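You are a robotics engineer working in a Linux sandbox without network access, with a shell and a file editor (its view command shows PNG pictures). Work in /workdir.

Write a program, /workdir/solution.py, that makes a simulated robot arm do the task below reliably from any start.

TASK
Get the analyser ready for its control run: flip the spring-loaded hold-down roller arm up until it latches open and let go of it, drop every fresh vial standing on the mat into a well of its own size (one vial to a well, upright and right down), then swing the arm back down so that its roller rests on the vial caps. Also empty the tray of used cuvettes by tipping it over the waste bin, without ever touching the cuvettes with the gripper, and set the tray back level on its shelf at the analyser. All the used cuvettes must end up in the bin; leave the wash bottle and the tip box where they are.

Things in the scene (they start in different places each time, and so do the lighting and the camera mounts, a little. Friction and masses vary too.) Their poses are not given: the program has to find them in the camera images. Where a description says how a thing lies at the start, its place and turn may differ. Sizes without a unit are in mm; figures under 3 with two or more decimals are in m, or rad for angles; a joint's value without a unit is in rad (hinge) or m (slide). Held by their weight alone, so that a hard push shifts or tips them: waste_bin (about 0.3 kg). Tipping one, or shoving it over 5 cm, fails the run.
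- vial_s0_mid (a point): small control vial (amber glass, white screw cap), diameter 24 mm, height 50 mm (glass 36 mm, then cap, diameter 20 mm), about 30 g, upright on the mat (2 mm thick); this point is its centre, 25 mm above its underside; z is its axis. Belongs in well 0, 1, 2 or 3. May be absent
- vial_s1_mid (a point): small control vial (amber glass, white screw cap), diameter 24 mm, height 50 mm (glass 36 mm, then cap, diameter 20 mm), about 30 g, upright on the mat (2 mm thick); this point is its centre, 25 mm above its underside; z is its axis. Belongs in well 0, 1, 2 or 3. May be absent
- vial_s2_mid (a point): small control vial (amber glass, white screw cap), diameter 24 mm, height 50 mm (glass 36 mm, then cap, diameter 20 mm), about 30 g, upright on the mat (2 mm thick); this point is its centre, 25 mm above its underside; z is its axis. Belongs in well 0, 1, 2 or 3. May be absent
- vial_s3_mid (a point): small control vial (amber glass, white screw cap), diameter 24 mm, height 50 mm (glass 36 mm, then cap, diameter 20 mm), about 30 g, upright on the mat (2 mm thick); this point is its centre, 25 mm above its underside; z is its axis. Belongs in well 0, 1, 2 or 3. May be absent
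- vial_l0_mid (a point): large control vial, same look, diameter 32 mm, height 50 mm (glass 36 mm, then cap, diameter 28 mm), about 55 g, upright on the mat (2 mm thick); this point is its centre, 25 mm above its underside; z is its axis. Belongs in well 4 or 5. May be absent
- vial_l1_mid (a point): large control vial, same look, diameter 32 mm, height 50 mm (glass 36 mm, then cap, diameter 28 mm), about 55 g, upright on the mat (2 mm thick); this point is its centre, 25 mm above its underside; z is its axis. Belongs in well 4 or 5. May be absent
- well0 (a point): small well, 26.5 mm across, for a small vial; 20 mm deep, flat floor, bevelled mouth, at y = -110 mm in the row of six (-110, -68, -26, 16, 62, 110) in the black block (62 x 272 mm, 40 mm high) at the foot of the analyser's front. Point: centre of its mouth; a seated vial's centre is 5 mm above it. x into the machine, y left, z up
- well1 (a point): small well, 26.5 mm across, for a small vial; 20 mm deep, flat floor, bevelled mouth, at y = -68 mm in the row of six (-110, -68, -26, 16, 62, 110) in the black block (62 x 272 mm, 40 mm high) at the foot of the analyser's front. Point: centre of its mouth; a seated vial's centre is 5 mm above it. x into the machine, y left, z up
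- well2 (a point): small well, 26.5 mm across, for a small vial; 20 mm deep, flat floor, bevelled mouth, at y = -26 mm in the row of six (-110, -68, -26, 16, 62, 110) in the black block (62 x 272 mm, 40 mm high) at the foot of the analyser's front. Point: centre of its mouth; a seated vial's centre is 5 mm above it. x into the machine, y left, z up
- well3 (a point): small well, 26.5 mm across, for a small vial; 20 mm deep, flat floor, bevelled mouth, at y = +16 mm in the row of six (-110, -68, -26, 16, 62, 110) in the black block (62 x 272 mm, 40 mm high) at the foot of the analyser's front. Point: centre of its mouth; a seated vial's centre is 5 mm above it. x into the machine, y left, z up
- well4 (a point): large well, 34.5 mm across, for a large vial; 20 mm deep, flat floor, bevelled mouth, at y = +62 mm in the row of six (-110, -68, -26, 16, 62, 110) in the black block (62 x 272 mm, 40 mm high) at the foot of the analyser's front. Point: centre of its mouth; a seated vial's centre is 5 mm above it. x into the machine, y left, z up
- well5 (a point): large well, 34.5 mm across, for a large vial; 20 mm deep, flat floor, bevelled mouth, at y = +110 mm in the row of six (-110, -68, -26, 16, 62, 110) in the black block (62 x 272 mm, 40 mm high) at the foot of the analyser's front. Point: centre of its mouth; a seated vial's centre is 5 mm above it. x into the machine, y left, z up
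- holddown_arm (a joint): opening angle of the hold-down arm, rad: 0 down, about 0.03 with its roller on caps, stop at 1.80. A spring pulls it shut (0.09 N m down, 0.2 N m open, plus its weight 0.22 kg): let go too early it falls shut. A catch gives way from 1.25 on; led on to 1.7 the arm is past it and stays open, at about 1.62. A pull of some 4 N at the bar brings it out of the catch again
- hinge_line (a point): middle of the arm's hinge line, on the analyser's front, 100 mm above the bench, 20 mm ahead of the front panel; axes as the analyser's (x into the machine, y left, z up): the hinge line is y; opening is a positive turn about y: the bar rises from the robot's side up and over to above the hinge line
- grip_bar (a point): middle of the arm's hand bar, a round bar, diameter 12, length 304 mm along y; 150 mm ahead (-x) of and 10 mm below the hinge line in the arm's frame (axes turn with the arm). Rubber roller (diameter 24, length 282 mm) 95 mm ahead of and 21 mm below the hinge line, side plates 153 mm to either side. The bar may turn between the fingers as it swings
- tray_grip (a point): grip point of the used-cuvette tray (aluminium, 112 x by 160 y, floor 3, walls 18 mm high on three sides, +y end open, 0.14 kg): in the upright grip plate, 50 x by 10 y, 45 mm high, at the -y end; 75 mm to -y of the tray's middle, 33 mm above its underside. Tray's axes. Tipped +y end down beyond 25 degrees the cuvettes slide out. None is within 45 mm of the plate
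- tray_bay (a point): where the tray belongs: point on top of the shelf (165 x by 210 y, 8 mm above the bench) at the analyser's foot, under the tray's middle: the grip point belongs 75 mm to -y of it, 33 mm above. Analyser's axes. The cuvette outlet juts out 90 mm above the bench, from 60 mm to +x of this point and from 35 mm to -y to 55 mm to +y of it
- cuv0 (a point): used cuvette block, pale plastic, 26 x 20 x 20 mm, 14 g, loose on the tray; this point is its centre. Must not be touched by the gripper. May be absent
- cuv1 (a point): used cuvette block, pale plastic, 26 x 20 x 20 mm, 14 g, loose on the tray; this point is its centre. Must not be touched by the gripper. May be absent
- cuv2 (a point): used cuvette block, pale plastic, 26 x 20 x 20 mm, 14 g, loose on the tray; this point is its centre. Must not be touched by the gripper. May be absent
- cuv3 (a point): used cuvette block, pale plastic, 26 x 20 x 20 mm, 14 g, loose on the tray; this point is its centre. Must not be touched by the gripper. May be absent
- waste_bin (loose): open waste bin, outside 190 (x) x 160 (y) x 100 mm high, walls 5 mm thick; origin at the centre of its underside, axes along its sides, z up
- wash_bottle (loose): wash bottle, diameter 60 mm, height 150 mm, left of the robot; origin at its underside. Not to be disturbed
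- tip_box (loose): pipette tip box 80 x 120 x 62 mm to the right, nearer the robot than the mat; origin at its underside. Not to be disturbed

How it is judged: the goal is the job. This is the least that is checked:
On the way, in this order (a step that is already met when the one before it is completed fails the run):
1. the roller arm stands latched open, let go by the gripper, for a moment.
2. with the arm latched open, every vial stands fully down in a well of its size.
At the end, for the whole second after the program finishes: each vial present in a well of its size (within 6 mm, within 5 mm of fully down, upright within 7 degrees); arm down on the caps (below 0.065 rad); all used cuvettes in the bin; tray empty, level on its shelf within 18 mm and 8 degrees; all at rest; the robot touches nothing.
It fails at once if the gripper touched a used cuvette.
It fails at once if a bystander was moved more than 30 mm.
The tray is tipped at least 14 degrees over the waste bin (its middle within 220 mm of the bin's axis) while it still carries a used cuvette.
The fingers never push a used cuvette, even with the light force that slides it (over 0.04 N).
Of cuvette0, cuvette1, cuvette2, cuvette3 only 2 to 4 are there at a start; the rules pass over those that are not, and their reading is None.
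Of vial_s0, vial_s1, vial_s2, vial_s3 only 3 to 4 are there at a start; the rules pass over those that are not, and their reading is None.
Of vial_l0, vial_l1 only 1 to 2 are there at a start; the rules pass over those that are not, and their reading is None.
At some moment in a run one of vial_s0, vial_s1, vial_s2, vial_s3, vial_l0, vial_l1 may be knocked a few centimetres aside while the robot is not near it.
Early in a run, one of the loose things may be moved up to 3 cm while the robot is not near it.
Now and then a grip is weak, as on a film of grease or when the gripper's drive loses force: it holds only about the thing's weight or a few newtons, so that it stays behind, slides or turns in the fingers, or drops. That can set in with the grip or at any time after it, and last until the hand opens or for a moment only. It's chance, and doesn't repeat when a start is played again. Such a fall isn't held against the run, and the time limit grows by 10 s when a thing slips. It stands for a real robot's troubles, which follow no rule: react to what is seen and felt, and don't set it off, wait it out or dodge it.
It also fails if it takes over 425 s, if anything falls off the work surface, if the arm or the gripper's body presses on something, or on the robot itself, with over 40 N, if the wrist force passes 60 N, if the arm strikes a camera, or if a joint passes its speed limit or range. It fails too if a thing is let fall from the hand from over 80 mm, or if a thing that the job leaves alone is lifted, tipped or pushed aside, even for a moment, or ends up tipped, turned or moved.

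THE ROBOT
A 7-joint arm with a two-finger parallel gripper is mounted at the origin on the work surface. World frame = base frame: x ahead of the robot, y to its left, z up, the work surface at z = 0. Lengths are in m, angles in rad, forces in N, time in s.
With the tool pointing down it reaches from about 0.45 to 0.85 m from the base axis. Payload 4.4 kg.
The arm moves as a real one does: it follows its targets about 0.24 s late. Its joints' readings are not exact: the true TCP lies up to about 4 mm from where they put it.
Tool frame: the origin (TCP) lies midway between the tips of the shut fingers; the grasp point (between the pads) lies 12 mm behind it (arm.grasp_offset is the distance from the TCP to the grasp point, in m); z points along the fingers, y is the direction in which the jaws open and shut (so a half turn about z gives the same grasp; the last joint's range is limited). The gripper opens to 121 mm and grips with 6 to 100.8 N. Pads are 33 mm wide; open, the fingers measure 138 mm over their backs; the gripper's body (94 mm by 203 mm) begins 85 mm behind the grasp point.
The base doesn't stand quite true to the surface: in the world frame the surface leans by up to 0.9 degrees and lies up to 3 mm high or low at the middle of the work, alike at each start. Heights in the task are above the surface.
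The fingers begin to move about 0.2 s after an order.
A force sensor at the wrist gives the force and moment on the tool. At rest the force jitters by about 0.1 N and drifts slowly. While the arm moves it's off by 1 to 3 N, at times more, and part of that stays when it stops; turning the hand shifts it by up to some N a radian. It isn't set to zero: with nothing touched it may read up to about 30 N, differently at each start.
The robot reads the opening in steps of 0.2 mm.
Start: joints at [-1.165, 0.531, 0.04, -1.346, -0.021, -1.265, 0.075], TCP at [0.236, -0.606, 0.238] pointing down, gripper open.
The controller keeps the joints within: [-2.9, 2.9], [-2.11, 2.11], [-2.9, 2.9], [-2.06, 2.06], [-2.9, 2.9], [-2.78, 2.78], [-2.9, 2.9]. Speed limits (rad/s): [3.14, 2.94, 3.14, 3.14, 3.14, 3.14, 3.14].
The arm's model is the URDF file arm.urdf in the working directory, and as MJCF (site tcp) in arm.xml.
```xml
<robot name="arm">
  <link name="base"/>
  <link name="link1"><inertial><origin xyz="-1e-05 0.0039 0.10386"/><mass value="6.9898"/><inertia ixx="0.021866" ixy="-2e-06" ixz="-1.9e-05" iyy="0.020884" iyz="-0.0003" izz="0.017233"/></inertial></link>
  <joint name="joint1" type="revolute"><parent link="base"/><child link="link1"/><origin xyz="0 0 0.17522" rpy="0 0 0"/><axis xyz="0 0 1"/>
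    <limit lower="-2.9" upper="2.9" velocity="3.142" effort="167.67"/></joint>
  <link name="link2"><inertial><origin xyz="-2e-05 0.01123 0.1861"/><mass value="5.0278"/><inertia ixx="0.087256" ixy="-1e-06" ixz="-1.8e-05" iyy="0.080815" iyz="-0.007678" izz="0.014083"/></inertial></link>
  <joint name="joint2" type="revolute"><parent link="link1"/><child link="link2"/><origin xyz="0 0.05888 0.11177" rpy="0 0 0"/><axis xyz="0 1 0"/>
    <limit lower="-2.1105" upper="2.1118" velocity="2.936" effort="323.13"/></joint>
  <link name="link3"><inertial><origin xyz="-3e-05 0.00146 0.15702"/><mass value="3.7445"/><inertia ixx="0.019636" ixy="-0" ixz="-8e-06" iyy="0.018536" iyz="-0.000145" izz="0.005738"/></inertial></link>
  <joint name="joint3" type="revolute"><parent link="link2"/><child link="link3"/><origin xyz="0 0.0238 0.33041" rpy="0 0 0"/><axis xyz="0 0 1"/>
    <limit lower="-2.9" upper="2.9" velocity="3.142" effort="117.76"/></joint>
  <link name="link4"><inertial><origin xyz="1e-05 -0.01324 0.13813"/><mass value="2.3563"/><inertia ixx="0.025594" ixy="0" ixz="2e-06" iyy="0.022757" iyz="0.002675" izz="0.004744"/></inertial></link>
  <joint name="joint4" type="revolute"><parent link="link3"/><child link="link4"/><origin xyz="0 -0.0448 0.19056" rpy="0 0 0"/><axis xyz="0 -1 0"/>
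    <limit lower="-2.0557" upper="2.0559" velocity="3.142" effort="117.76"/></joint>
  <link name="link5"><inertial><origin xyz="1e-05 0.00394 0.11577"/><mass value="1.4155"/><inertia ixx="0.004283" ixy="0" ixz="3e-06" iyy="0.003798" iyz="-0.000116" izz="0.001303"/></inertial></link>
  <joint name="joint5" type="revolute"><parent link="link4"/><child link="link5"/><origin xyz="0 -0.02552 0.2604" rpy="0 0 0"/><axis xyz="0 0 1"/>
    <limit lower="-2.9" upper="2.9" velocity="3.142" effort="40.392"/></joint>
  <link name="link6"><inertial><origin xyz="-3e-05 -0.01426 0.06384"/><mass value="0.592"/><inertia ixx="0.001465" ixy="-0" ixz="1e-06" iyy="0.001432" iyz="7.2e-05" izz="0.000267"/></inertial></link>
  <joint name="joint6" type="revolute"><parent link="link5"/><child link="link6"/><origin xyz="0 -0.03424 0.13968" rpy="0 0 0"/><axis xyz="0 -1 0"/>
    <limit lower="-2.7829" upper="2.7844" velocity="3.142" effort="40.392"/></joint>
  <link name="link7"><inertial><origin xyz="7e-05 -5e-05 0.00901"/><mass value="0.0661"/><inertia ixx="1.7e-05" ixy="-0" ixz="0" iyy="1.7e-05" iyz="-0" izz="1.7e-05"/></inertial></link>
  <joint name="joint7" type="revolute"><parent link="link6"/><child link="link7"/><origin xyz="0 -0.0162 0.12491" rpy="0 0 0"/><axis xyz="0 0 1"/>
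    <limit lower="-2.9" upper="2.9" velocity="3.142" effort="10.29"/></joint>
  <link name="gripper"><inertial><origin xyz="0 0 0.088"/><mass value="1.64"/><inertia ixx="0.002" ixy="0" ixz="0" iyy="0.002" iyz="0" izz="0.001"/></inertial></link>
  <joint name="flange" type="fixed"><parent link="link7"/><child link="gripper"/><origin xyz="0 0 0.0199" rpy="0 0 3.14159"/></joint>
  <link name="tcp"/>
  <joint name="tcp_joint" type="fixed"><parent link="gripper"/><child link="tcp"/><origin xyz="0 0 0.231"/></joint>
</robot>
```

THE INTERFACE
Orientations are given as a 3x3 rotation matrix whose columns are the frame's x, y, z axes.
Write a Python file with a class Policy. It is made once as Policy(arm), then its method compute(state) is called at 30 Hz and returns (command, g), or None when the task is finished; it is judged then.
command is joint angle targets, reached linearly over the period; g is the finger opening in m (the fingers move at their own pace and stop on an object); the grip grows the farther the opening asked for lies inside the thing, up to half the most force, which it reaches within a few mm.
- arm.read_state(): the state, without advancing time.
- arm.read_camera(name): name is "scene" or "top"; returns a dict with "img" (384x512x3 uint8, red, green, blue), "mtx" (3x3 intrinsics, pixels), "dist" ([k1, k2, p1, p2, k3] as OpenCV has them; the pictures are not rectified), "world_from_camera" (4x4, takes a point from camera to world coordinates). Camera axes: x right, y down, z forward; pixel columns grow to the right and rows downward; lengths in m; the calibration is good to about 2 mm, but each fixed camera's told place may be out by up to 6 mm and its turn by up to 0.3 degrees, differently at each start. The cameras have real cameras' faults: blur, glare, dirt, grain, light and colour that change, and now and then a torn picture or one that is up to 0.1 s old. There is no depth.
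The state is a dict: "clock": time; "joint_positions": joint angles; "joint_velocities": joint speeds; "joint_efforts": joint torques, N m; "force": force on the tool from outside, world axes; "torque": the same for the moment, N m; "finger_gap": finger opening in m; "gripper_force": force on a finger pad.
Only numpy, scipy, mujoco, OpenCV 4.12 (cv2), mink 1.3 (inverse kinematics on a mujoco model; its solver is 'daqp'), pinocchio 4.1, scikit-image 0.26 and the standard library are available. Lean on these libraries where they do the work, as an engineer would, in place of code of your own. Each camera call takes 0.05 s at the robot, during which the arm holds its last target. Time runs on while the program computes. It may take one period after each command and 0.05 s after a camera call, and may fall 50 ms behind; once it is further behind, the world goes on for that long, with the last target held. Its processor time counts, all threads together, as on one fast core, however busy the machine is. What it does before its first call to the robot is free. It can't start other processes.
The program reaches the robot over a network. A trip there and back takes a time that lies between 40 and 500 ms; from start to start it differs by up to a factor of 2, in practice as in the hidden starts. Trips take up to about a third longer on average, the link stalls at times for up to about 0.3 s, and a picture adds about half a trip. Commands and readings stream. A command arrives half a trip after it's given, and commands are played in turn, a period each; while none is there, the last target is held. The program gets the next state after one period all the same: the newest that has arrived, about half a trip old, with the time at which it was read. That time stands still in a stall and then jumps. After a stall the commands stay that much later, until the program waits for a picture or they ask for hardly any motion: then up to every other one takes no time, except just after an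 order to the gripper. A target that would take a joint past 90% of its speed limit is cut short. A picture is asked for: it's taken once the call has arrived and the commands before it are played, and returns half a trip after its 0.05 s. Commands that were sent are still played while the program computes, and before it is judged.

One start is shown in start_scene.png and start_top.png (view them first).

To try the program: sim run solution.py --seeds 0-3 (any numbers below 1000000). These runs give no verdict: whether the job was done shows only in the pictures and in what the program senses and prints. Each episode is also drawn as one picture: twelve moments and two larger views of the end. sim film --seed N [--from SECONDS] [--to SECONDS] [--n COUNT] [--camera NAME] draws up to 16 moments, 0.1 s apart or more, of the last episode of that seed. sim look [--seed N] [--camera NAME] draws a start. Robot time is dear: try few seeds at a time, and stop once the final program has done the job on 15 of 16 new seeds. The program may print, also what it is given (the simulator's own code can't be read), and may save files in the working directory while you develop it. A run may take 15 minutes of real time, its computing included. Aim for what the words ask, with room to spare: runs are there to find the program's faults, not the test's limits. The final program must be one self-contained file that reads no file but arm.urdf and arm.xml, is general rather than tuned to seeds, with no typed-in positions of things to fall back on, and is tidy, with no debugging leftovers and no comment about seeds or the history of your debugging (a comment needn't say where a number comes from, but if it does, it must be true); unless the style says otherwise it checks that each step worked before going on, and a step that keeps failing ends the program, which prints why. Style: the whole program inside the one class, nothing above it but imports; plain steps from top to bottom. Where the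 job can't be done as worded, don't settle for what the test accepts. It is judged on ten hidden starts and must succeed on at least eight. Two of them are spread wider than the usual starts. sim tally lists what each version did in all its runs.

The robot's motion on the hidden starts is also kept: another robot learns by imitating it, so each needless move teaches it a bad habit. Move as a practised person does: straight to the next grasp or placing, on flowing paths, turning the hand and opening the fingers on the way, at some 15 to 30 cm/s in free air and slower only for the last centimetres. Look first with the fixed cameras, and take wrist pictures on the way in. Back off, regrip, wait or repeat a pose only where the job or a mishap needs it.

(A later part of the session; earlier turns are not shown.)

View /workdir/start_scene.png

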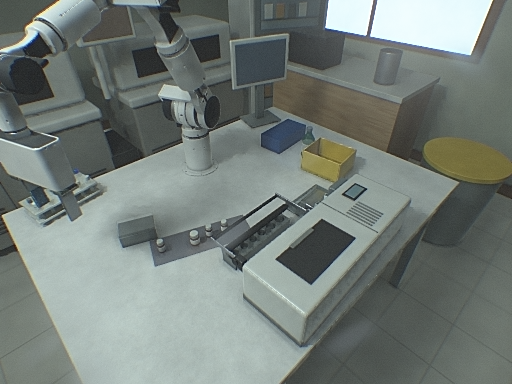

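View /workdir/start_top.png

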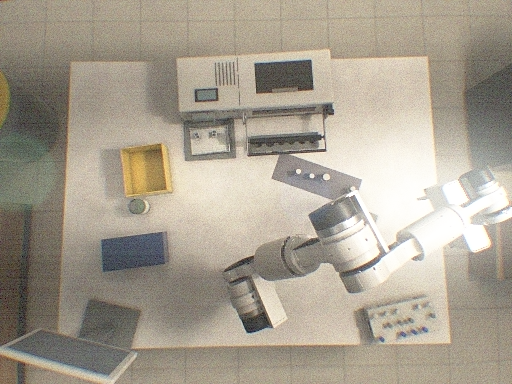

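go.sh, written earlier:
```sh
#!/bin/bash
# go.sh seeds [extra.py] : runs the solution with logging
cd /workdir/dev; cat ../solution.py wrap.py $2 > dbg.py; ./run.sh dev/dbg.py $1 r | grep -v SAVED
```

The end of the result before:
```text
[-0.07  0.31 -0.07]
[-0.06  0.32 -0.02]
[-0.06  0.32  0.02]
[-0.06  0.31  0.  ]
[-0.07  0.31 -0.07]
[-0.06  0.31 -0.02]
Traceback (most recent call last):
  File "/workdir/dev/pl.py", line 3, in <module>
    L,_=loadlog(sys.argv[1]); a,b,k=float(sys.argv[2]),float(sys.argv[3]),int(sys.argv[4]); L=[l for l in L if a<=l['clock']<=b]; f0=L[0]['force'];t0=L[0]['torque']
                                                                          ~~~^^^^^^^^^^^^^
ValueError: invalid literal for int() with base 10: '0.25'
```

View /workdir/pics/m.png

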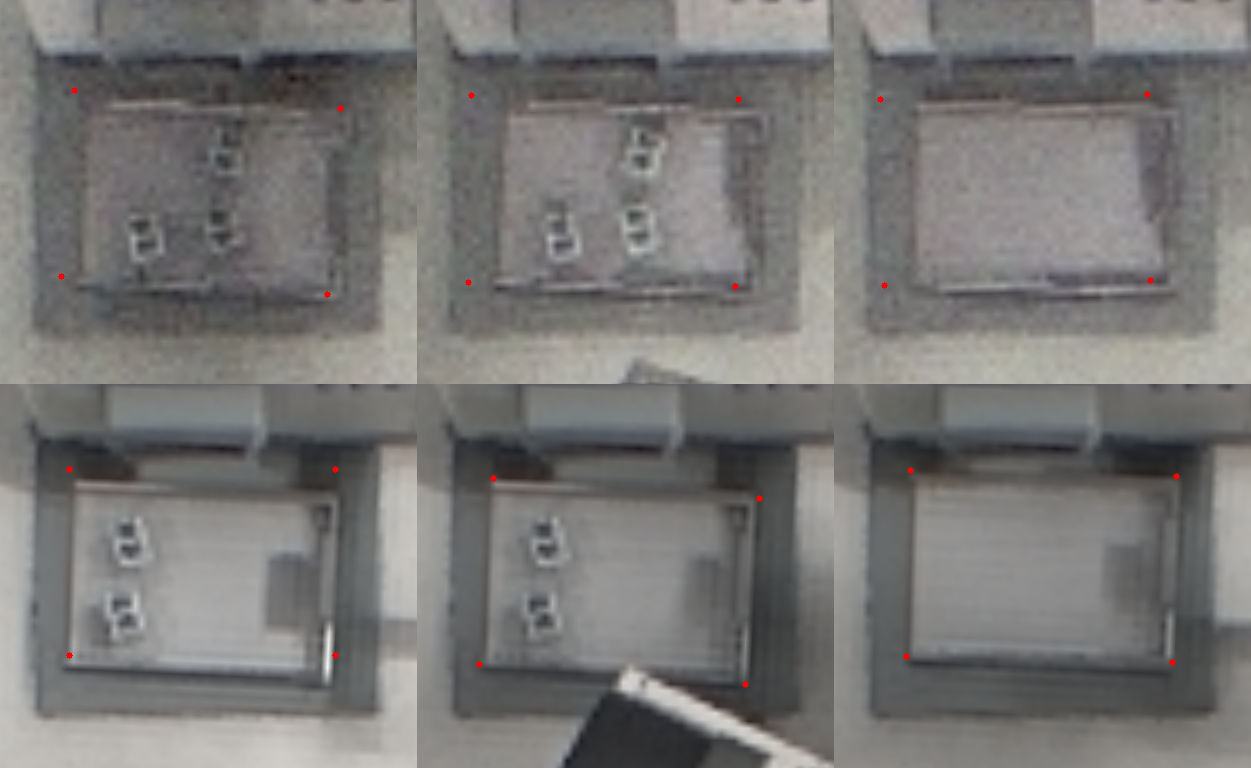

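```bash
cd /workdir/dev && cat > trays.py <<'E'
from off import *
P=policy(); D=[]
for s in range(16):
    p,V=start(P,s); p.find_analyser(V); D.append(('s%d'%s,V[1]))
import glob
for f in sorted(glob.glob('data/[rp][0-9]*.pkl')):
    n=f[5:-4]
    try: p,V,L=replay(P,n)
    except Exception as e: print(n,e); continue
    tops=[v for v in V if v['name']=='top']
    for k,v in enumerate(tops):
        if (k==0 and int(n[1:])>15) or (k>1 and v['rec']['arm_angle']<1 ) or (k>1 and k==len(tops)-2 and tops[-1]['rec']['arm_angle']<1):
            v.pop('rec'); D.append(('%s.%d'%(n,k),v))
pickle.dump(D,open('data/trays.pk','wb')); print(len(D))
E
python trays.py; cat > tv.py <<'E'
from off import *
P=policy(); p=P(Arm()); D=pickle.load(open('data/trays.pk','rb')); ims=[]
for n,v in D:
    xs,ys=np.arange(0.03,-0.16,-0.001),np.arange(0.42,0.19,-0.001)
    im=p.plan_view(v,v['img'],xs,ys,0.026); im=(im*170/np.percentile(im,80)).clip(0,255).astype(np.uint8); t=p.find_tray(v)
    if t is not None:
      for c in [(-.056,-.08),(.056,-.08),(.056,.08),(-.056,.08)]:
        q=p.turned(t[2])[:2,:2]@c+t[:2]; cv2.circle(im,(int((.42-q[1])/.001),int((.03-q[0])/.001)),2,(255,0,0),-1)
    print(n,None if t is None else (t-[*p.BAY[:2],0])*1e3,getattr(p,'dbg',''),end='; ')
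    cv2.putText(im,n,(2,12),0,.45,(255,255,0)); ims.append(im)
while len(ims)%7: ims.append(0*im)
save('m',np.vstack([np.hstack(ims[i:i+7]) for i in range(0,len(ims),7)]))
E
python tv.py
```

View /workdir/pics/m.png

```text
45
s0 [-1.  5. 27.] ; s1 [-6.  0. -4.] ; s2 [ -1.5   4.  -70. ] ; s3 [ -7.   0. -39.] ; s4 [-4.5  6.5 27. ] ; s5 [ -8.5  -0.5 -62. ] ; s6 [-2.  4. -4.] ; s7 [-7.   6.5 19. ] ; s8 [  0.    0.5 -27. ] ; s9 [-1.5  5.  62. ] ; s10 [-5. -2. 86.] ; s11 [ -6.    7.5 -43. ] ; s12 [ -5.  -2. -43.] ; s13 [-1.   1.5 51. ] ; s14 [-1.5  4.5  0. ] ; s15 [ -3.   -3.5 -19. ] ; r0.2 [-1.   4.5 31. ] ; r0.3 [  1.5  -1.5 -24. ] ; r1.2 [-6.  0. -4.] ; r1.3 [  0.5  -1.5 -12. ] ; r20.0 [-4.  -3.5 58. ] ; r21.0 [ -5.    6.5 -58. ] ; r22.0 [-5.   6.5 31. ] ; r23.0 [ -3.   6. -39.] ; r24.0 [-6.5 -2.5 39. ] ; r25.0 [-8.  -2.5 35. ] ; r26.0 [ -3.5   0.5 -23. ] ; r27.0 [ -0.5   4.  -59. ] ; r3.2 [ -7.    0.5 -31. ] ; r3.3 [ -1.   0. -12.] ; r30.0 [7.5 2.5 0. ] ; r30.3 [ -4.    2.5 -74. ] ; r30.4 [  5.   -0.5 -23. ] ; r31.0 [ -1.    3.5 -70. ] ; r31.2 [  0.  12. -16.] ; r31.3 [ 0.5 15.  20. ] ; r32.0 [-4.  0.  4.] ; r32.2 [-4.  0.  4.] ; r32.3 [  2.   -0.5 -27. ] ; r33.0 [-4.  0. 12.] ; r33.2 [-4.  0. 12.] ; r33.3 [  1.   -0.5 -16. ] ; r5.2 [ -9.  -1. -46.] ; r5.3 [ -9.  -4. -54.] ; r5.4 [  2.5  -1.  -23. ] ;
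```

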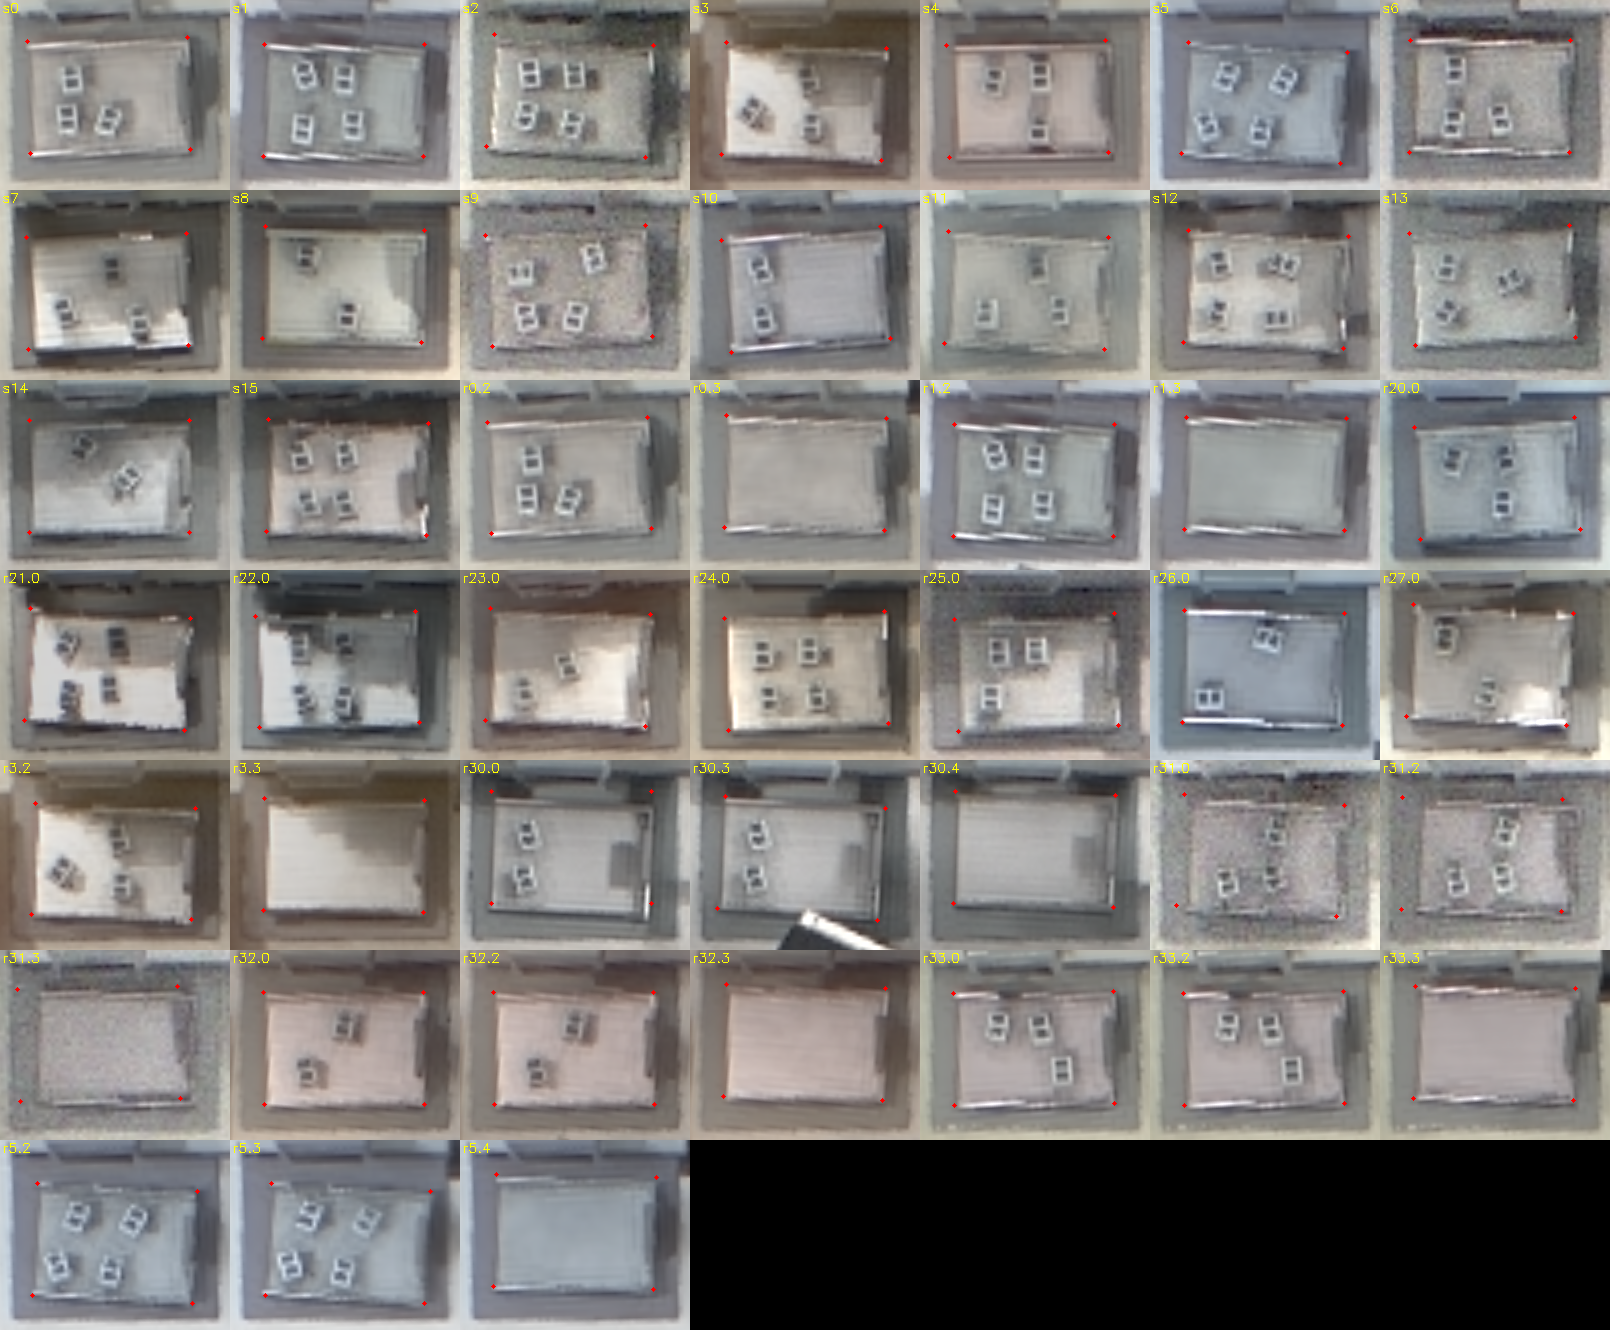

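```bash
cd /workdir/dev && cat > t.py <<'E'
from ed import Ed
with Ed() as e:
    e.fn('find_tray','''
    def find_tray(self, view):
        """The tray's (x, y, yaw) on or near its shelf, or None. Shadows spoil the end with the plate."""
        floor, rim = self.BAY[2] + 0.003, self.BAY[2] + 0.018
        outline = np.vstack([self.line((0.056, 0.08, floor), (-0.056, 0.08, floor), 24, -1),
                             self.line((0.056, -0.09, rim), (0.056, 0.09, rim), 16, -1),
                             self.line((-0.055, 0.09, rim), (-0.055, -0.09, rim), 16, -1)])
        pose = np.r_[self.BAY[:2], 0]
        for shift, turn, count in ((0.0025, 0.025, 13), (0.0005, 0.005, 6)):
            steps = np.arange(-count, count + 1)
            pose, score = self.search_outline(view, outline, *(pose[:, None] + np.outer([shift, shift, turn], steps)))
        self.dbg = round(score,2)
        return pose if score > 0.3 else None
''')
E
python t.py; python tv.py
```

View /workdir/pics/m.png

```text
s0 [-2.5  4.  20. ] 0.88; s1 [-7.5 -2.5  0. ] 0.8; s2 [ -4.5   4.5 -55. ] 0.82; s3 [ -8.5   0.5 -35. ] 0.96; s4 [-4.  1. 20.] 0.81; s5 [ -9.5  -2.  -75. ] 0.81; s6 [ -4.   1. -25.] 0.81; s7 [-7.5  3.5 15. ] 0.97; s8 [ -3.  -1. -15.] 0.96; s9 [-3.  4. 55.] 0.78; s10 [-6. -5. 70.] 0.89; s11 [ -8.   3. -40.] 0.89; s12 [ -7.  -3. -50.] 0.95; s13 [-3.5  1.5 50. ] 0.87; s14 [ -3.    2.5 -15. ] 0.95; s15 [ -4.   -4.5 -25. ] 0.96; r0.2 [-3.  4. 25.] 0.88; r0.3 [  0.  -3. -10.] 0.9; r1.2 [-7.5 -2.5  0. ] 0.8; r1.3 [ -2.   -3.5 -10. ] 0.86; r20.0 [-5. -5. 45.] 0.95; r21.0 [ -6.    4.5 -60. ] 0.95; r22.0 [-7.   5.5 20. ] 0.95; r23.0 [ -4.   3. -55.] 0.97; r24.0 [-8. -3. 40.] 0.97; r25.0 [-8.5 -5.  25. ] 0.92; r26.0 [ -4.   -0.5 -30. ] 0.85; r27.0 [ -1.    1.5 -50. ] 0.91; r3.2 [ -8.    0.5 -40. ] 0.96; r3.3 [ -2.   0. -25.] 0.97; r30.0 [ -4.5   3.  -50. ] 0.87; r30.3 [ -4.5   1.5 -50. ] 0.8; r30.4 [  3.  -4. -35.] 0.94; r31.0 [ -3.  -6. -55.] 0.85; r31.2 [-1.5 -5.5 10. ] 0.8; r31.3 [ 1.5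 -5.  35. ] 0.8; r32.0 [-5.  -1.5 10. ] 0.96; r32.2 [-5.  -1.5 10. ] 0.96; r32.3 [  0.5  -1.5 -10. ] 0.96; r33.0 [-4.5 -3.  20. ] 0.82; r33.2 [-5.5 -3.  10. ] 0.82; r33.3 [ -0.5  -4.  -20. ] 0.89; r5.2 [-10.   -1.5 -50. ] 0.8; r5.3 [-10.5  -4.5 -65. ] 0.84; r5.4 [  1.  -2. -20.] 0.9;
```

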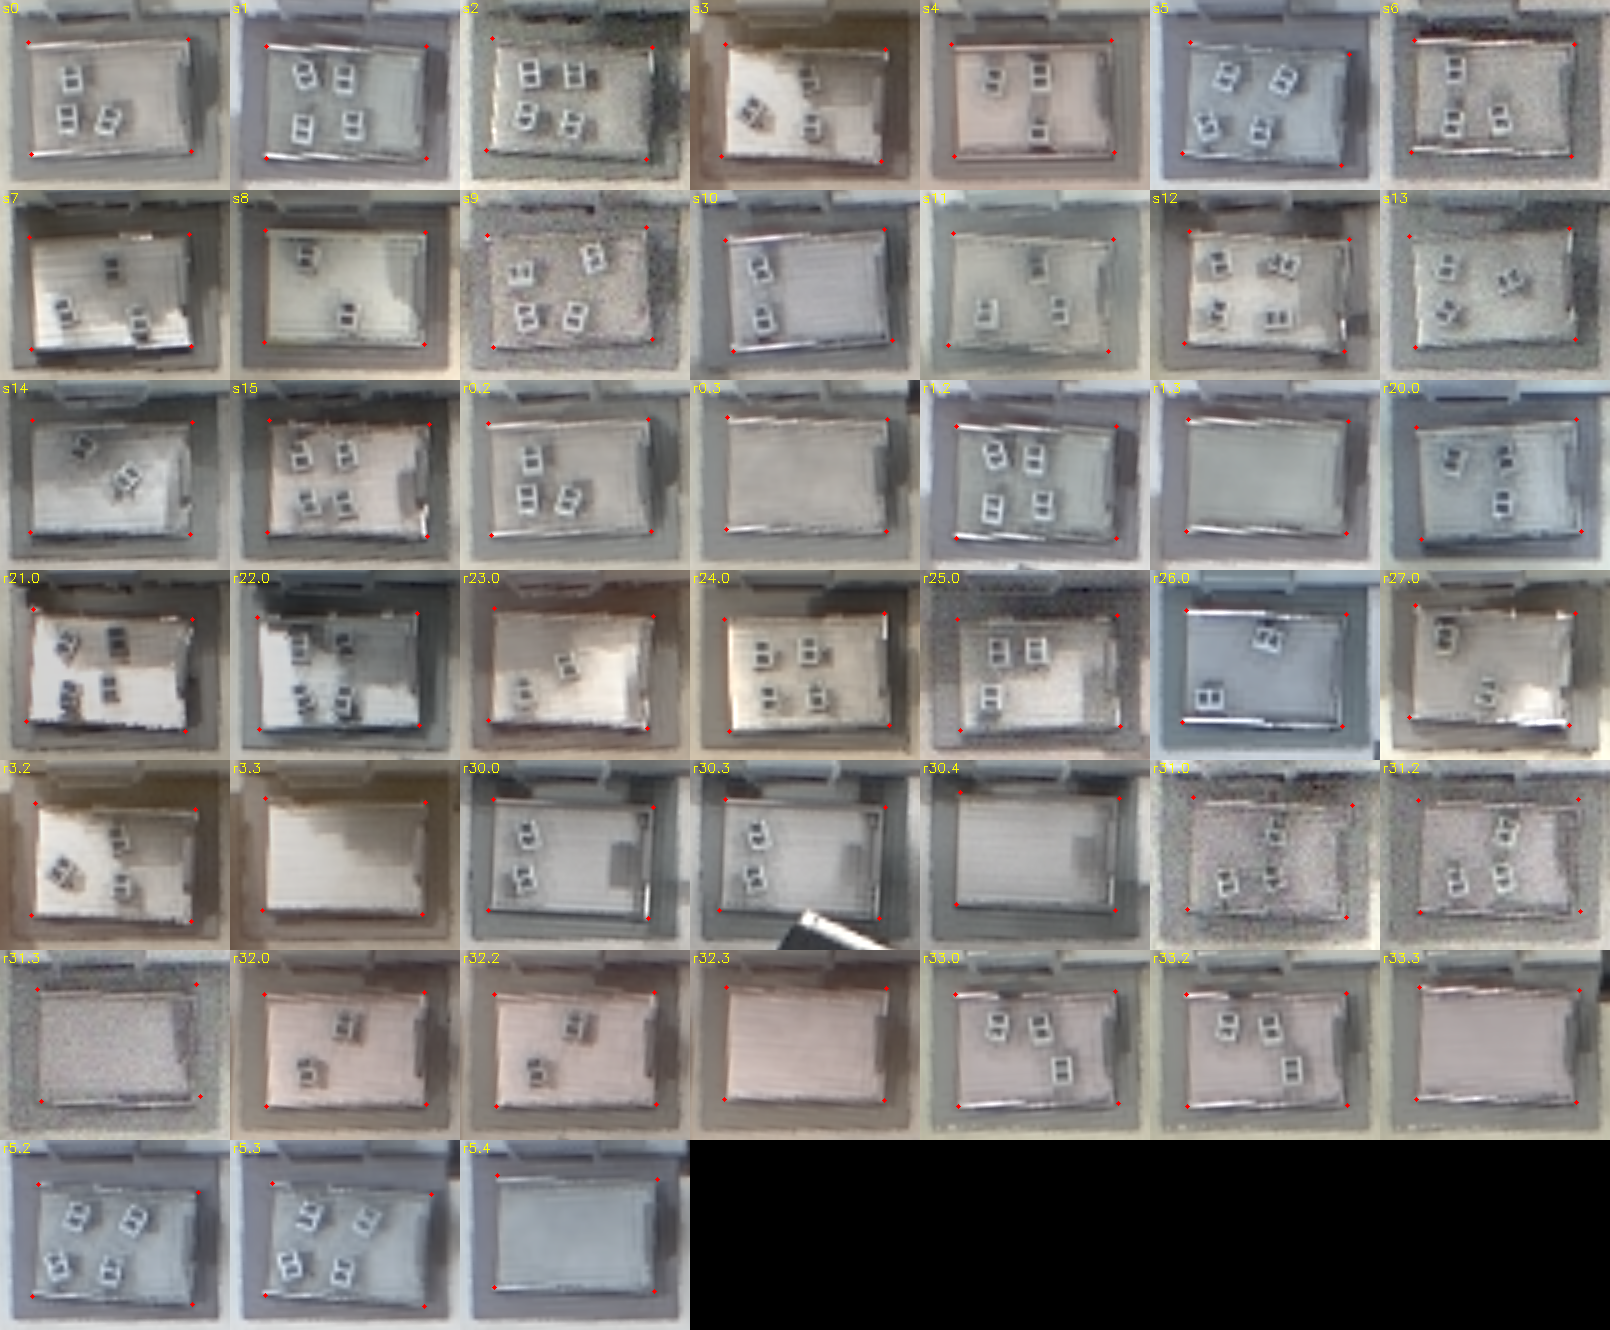

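```bash
cd /workdir/dev && cat > t.py <<'E'
from off import *
from ed import Ed
with Ed() as e:
    e.rep("        self.dbg = round(score,2)\n        return pose if score > 0.3","        return pose if score > 0.55")
    e.rep("self.line((0.056, 0.08, floor), (-0.056, 0.08, floor)","self.line((0.056, 0.0775, floor), (-0.056, 0.0775, floor)")
    e.rep("< 0.010 and abs(tray[2]) < 0.09","< 0.012 and abs(tray[2]) < 0.1")
    e.rep('''        yield from self.move((clear, self.BRISK), (self.raised(grasp, 0.125), self.FAST),
                             (self.raised(grasp, 0.03), self.FAST), (grasp, self.NEAR))
''','''        # The fingers pass the plate's top wide open, and close in before they are as low as the cuvettes.
        wide = self.with_gap(grasp, 0.054)
        yield from self.move((clear, self.BRISK), (self.raised(wide, 0.125), self.FAST), (self.raised(wide, 0.04), self.FAST),
                             (self.raised(wide, 0.017), self.NEAR), (grasp, self.NEAR))
''')
    e.rep("0.0095, 0.036","0.0095, 0.030")
P=policy(); ims=[]
for n in ['r30','r32','r33']:
    p,V,L=replay(P,n)
    for v in V[2:]:
        if v['name']!='scene' or v['rec']['arm_angle']<1: continue
        p.arm_angle=1.62; p.offset=v['rec']['off']; vs=v['rec']['vials']
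        if not vs: continue
        c=p.project(v,np.array([-.2,np.mean([x['place'][1] for x in vs]),.05])).astype(int); r=50
        im=cv2.resize(v['img'][c[1]-r:c[1]+r,c[0]-r:c[0]+r],(400,400),interpolation=cv2.INTER_CUBIC).clip(0,255).astype(np.uint8)
        for x in vs:
            cap=np.r_[x['place'],.052]; m,_,q,w=p.fit_cap(v,cap,p.CAP_RADII[x['size']],True); vis=p.visible(v,cap[None])[0]
            u=((p.project(v,cap)-c+r+.5)*4).astype(int); ok=vis and q>.28 and np.linalg.norm(m-cap)<.004
            cv2.circle(im,tuple(u),2,(0,255,0) if ok else (255,0,0),-1)
            if not ok: cv2.putText(im,'v%d q%.2f d%.1f'%(vis,q,np.linalg.norm(m-cap)*1e3),(u[0]-40,u[1]+50),0,.5,(255,255,0))
        cv2.putText(im,n+' %.1f'%v['rec']['st']['clock'],(2,14),0,.5,(255,0,0)); ims.append(im)
while len(ims)%5: ims.append(0*im)
save('m',np.vstack([np.hstack(ims[i:i+5]) for i in range(0,len(ims),5)]))
E
python t.py
```

View /workdir/pics/m.png

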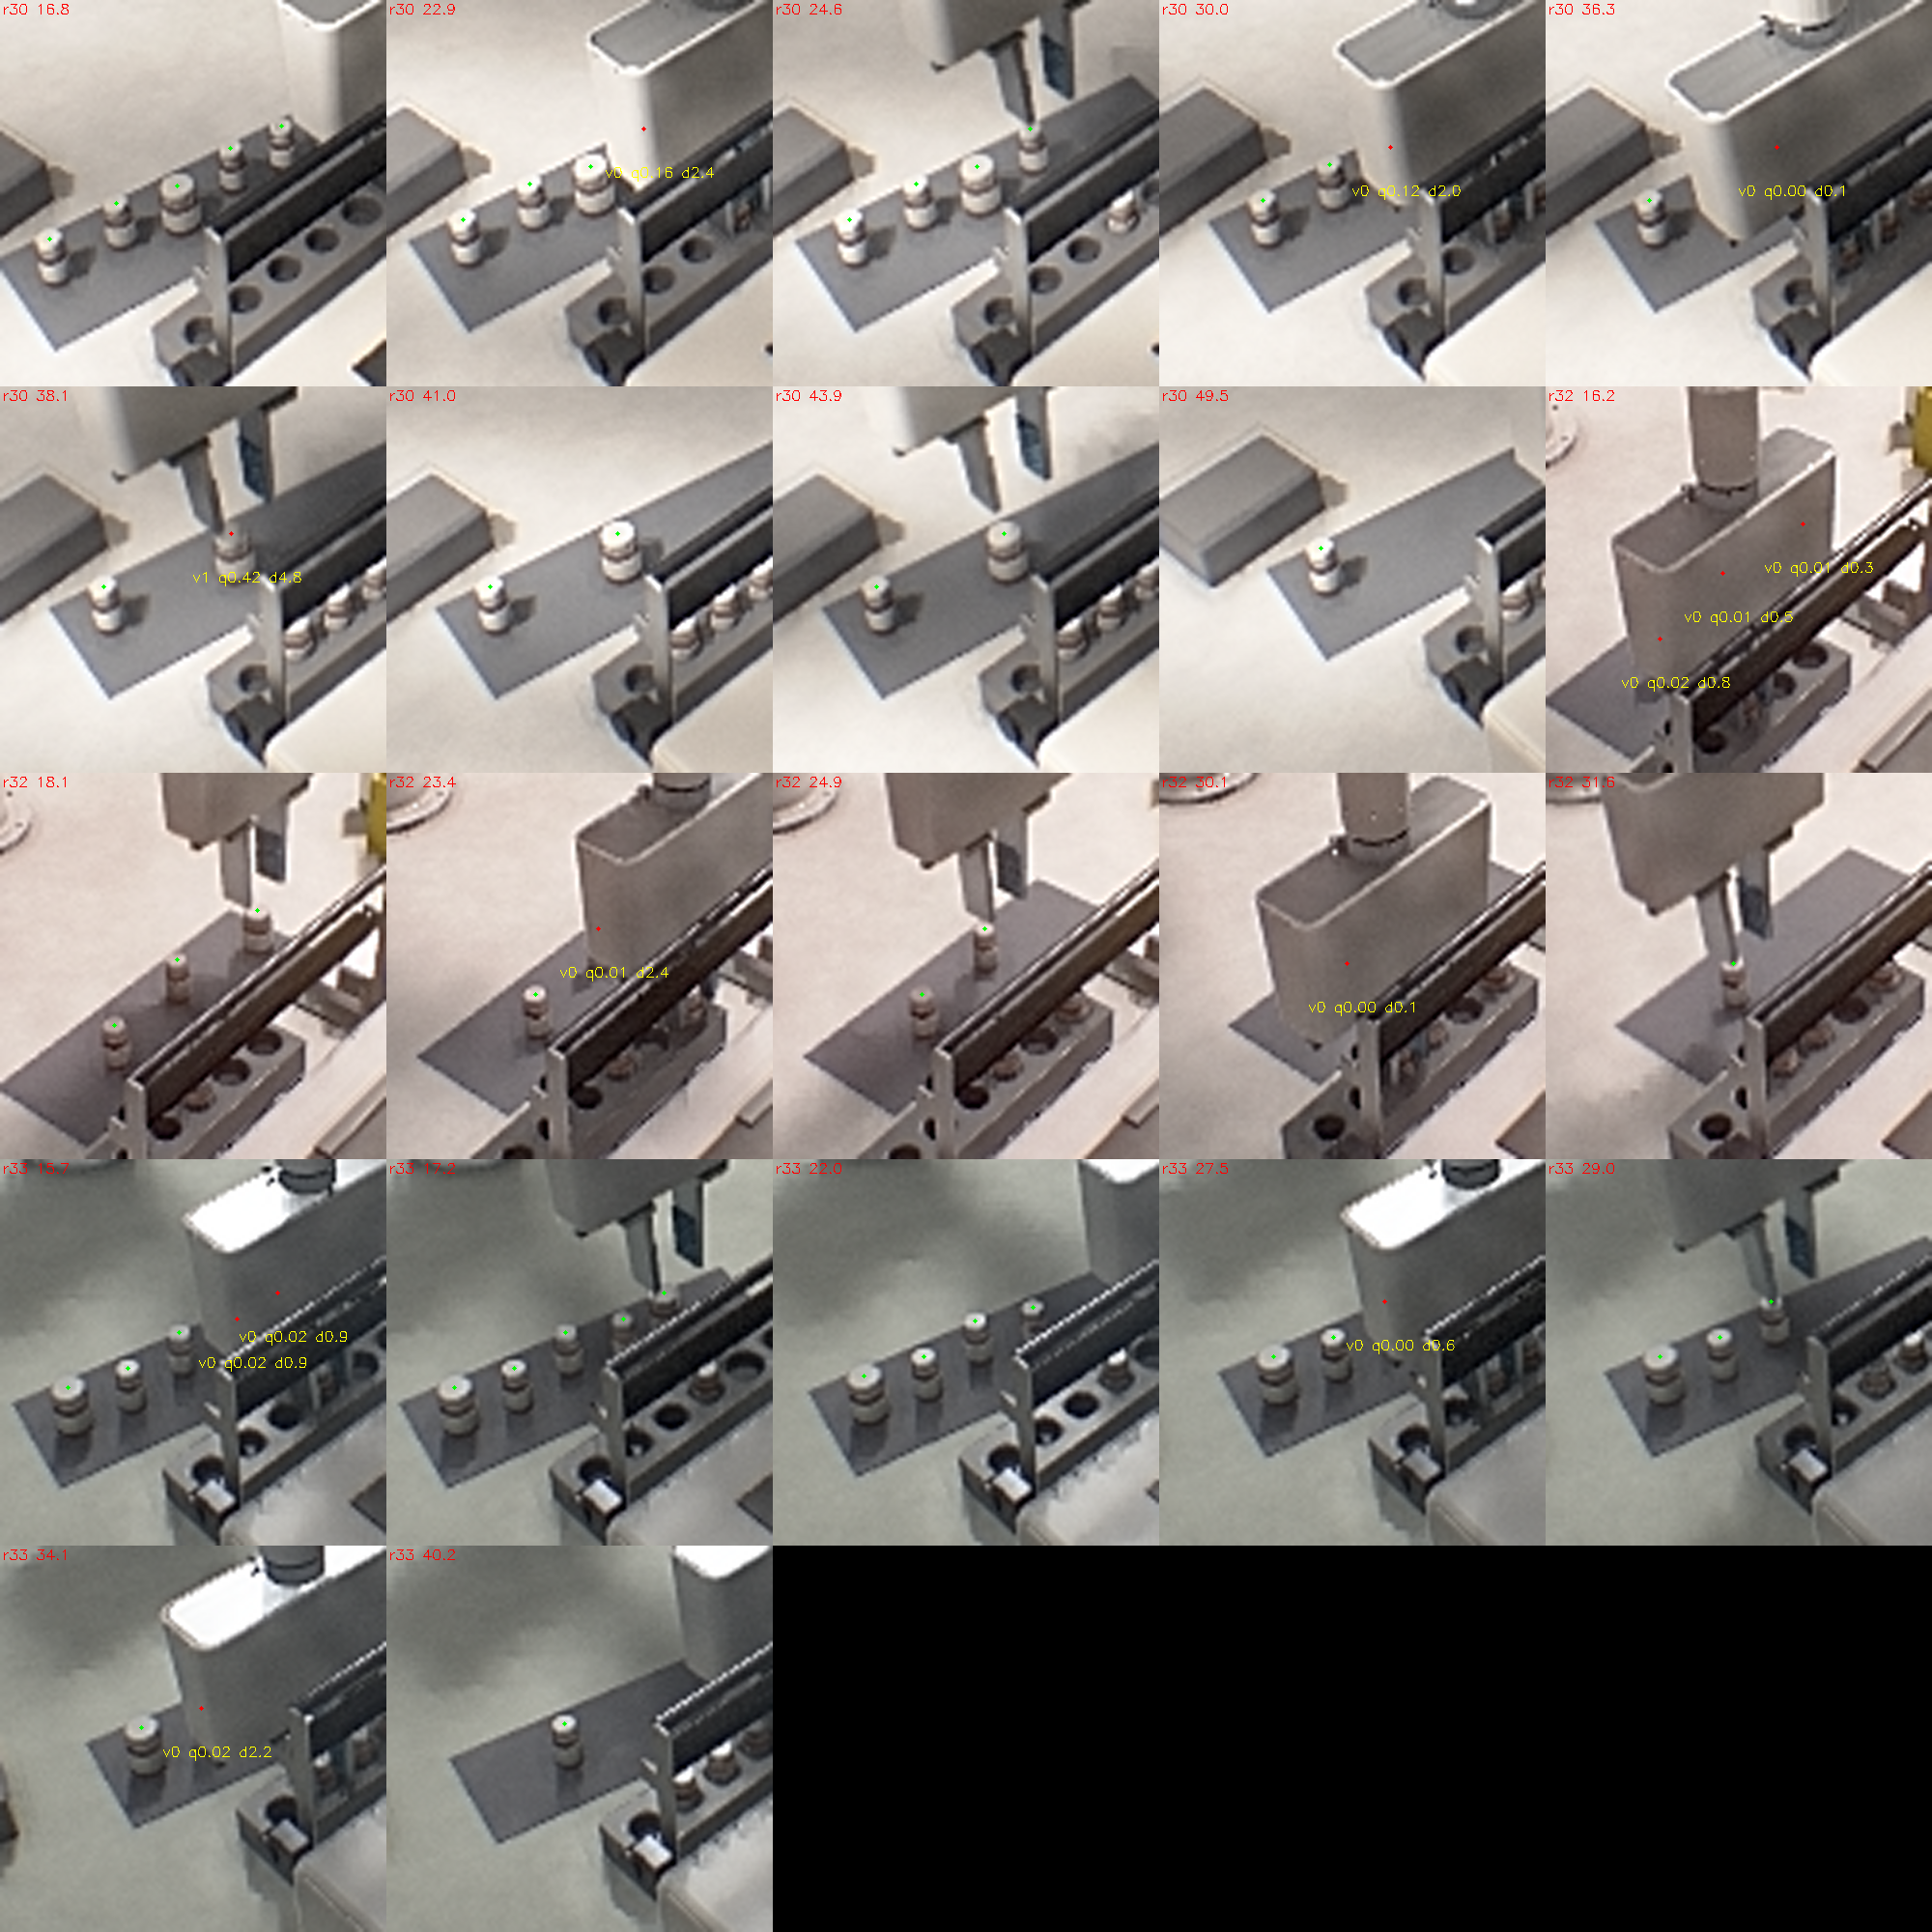

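```bash
cd /workdir/dev && cat > t.py <<'E'
from ed import Ed
with Ed() as e:
    e.rep('[*vial["place"], 0.095]','[*vial["place"], 0.105]')
    e.rep("np.linalg.norm(middle - cap) < 0.004","np.linalg.norm(middle - cap) < 0.005")
E
python t.py; cat > topple.py <<'E'
Wrap=Policy
class Policy(Wrap):
    done=False
    def load_a_vial(s,way_out,just_counted):
        if len(s.vials)>1 or s.done: return (yield from super().load_a_vial(way_out,just_counted))
        s.done=True; v=s.vials.pop(); g=s.vial_grasp(v,0)
        rng=np.random.default_rng(int(s.origin[0]*1e6))
        yield from s.move(*way_out,(s.raised(g,.06),.27),(g,.08))
        yield from s.grip(v['size'])
        h=s.pose([-.22+rng.uniform(-.02,.02),v['place'][1]+.04,.06],s.hand[6],yaw=rng.uniform(-.6,.6),roll=-.95)
        yield from s.move((s.raised(s.hand,.06),.16),(s.raised(h,.03),.2),(h,.1)); yield from s.release(.06); yield from s.hold(.5)
        s.say('TOPPLED',v['size'])
        return False
E
./go.sh 31,34,35 topple.py | grep -v -e corr -e conf
```

```text
seed 31: ran (75.88 s, 0.53 s of it while the program computed)
  peaks (forces smoothed over 0.04 s; joint_speed as a share of its limit): {'wrist_N': 57.4, 'joint_speed': 0.68}
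  printed:
    1.0 list sw 0.35 s(-207,-132)? s(-196,-244)? s(-194,-193)? L(-186,-31)? s(-184,-84)?
    7.6 release peak 20 F [  2.4  -5.1 -16.2] gap 11.5 f 27.6
    9.5 up True
    9.5 list sw 0.35 s(-207,-132) s(-196,-244) s(-194,-193) L(-186,-31) s(-184,-84)
    15.8 release peak 2 F [ 0.1  0.  -1.1] gap 31.4 f 18.5
    22.2 release peak 6 F [ 0.5  0.4 -1.3] gap 23.4 f 16.9
    28.6 release peak 6 F [ 0.1  1.9 -1.2] gap 23.4 f 17.1
    35.0 release peak 6 F [ 0.3  1.4 -0.8] gap 23.4 f 17.3
    40.6 release peak 7 F [ 0.1  1.1 -2.8] gap 23.4 f 17.1
    41.7 TOPPLED 0.024
    46.0 list sw 0.35 s(-218,-202)
    53.6 release peak 61 F [ 2.4 -7.5  1.1] gap 23.6 f 25.6
    59.8 release peak 16 F [-1.7 -3.6 -0.9] gap 11.2 f 10.0
    61.6 up False
    61.6 rise -2.5
    61.6 tray [ -2.   -2.5 -35. ] contrast 0.46
    61.6 bin [-0.12  0.63] yaw 0.0
    71.5 release peak 7 F [-0.5  0.   0.7] gap 10.0 f 18.8
    74.3 tray [  0.   -2.5 -10. ] contrast 0.11
    Done.
seed 34: ran (80.5 s, 0.59 s of it while the program computed)
  peaks (forces smoothed over 0.04 s; joint_speed as a share of its limit): {'wrist_N': 19.79, 'joint_speed': 0.69}
  printed:
    1.0 list sw 0.35 s(-202,-11)? s(-191,95)? L(-185,-180)? s(-181,-126)? L(-182,-71)? s(-183,43)?
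    7.8 release peak 20 F [  1.1  -5.1 -12.3] gap 11.5 f 27.7
    9.6 up True
    9.6 list sw 0.35 s(-202,-11) L(-186,-180) L(-181,-71) s(-183,43) s(-181,-125) s(-190,95)
    15.7 release peak 3 F [-0.   0.4 -0.4] gap 23.4 f 16.2
    22.5 release peak 7 F [-1.4 -0.3 -0.4] gap 23.4 f 16.4
    28.6 release peak 14 F [ 6.3  0.4 -0.5] gap 31.4 f 18.9
    34.7 release peak 6 F [ 0.9  0.5 -1.6] gap 23.4 f 16.6
    40.5 release peak 6 F [ 1.3  1.7 -1.5] gap 23.4 f 17.1
    45.8 release peak 8 F [-0.5 -0.1  1.4] gap 31.4 f 18.1
    46.9 TOPPLED 0.032
    50.7 list sw 0.35 L(-215,-145)
    58.2 release peak 17 F [ 6.9 -0.4  1.1] gap 31.4 f 19.7
    64.5 release peak 14 F [ 0.1  0.5 -2.4] gap 11.2 f 9.7
    66.2 up False
    66.2 rise -1.4
    66.2 tray [-5.5  2.5 40. ] contrast 0.43
    66.2 bin [-0.24  0.6 ] yaw 0.0
    76.1 release peak 6 F [-0.  -0.4 -1.7] gap 10.0 f 18.8
    79.0 tray [  0.5  -1.  -35. ] contrast 0.13
    Done.
seed 35: ran (71.96 s, 0.5 s of it while the program computed)
  peaks (forces smoothed over 0.04 s; joint_speed as a share of its limit): {'wrist_N': 22.25, 'joint_speed': 0.69}
  printed:
    0.6 list sw 0.47 s(-317,-120)? L(-258,-21)? L(-245,29)? s(-211,77)?
    7.1 release peak 15 F [-5.6 -2.7 -2.8] gap 11.5 f 26.6
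    8.5 up True
    8.5 list sw 0.47 s(-337,-165) s(-317,-120) L(-258,-21) L(-245,29) s(-211,77)
    14.7 release peak 2 F [-0.2  0.4 -0.1] gap 23.4 f 16.9
    20.8 release peak 8 F [ 1.1  0.5 -0.1] gap 31.4 f 18.3
    26.6 release peak 8 F [ 1.4  1.  -0.4] gap 31.4 f 18.0
    33.1 release peak 8 F [-0.5  0.1 -0.1] gap 23.4 f 17.5
    38.6 release peak 7 F [ 1.5  1.7 -0.7] gap 23.4 f 17.4
    39.8 TOPPLED 0.024
    43.2 list sw 0.47 s(-222,-140)
    50.0 release peak 25 F [7.6 0.9 2. ] gap 23.4 f 19.5
    56.1 release peak 14 F [-1.5 -3.3 -1.4] gap 11.2 f 10.9
    57.5 up False
    57.5 rise -2.7
    57.5 tray [-9.5 -3.  80. ] contrast 0.51
    57.5 bin [-0.12  0.7 ] yaw 0.0
    67.8 release peak 6 F [ 0.1  0.3 -2.8] gap 10.0 f 18.8
    70.5 tray [  0.   -0.5 -20. ] contrast 0.04
    Done.
seed 31 drawn, picture: /workdir/pics/film_44_31.png
seed 34 drawn, picture: /workdir/pics/film_44_34.png
seed 35 drawn, picture: /workdir/pics/film_44_35.png
3 run
```

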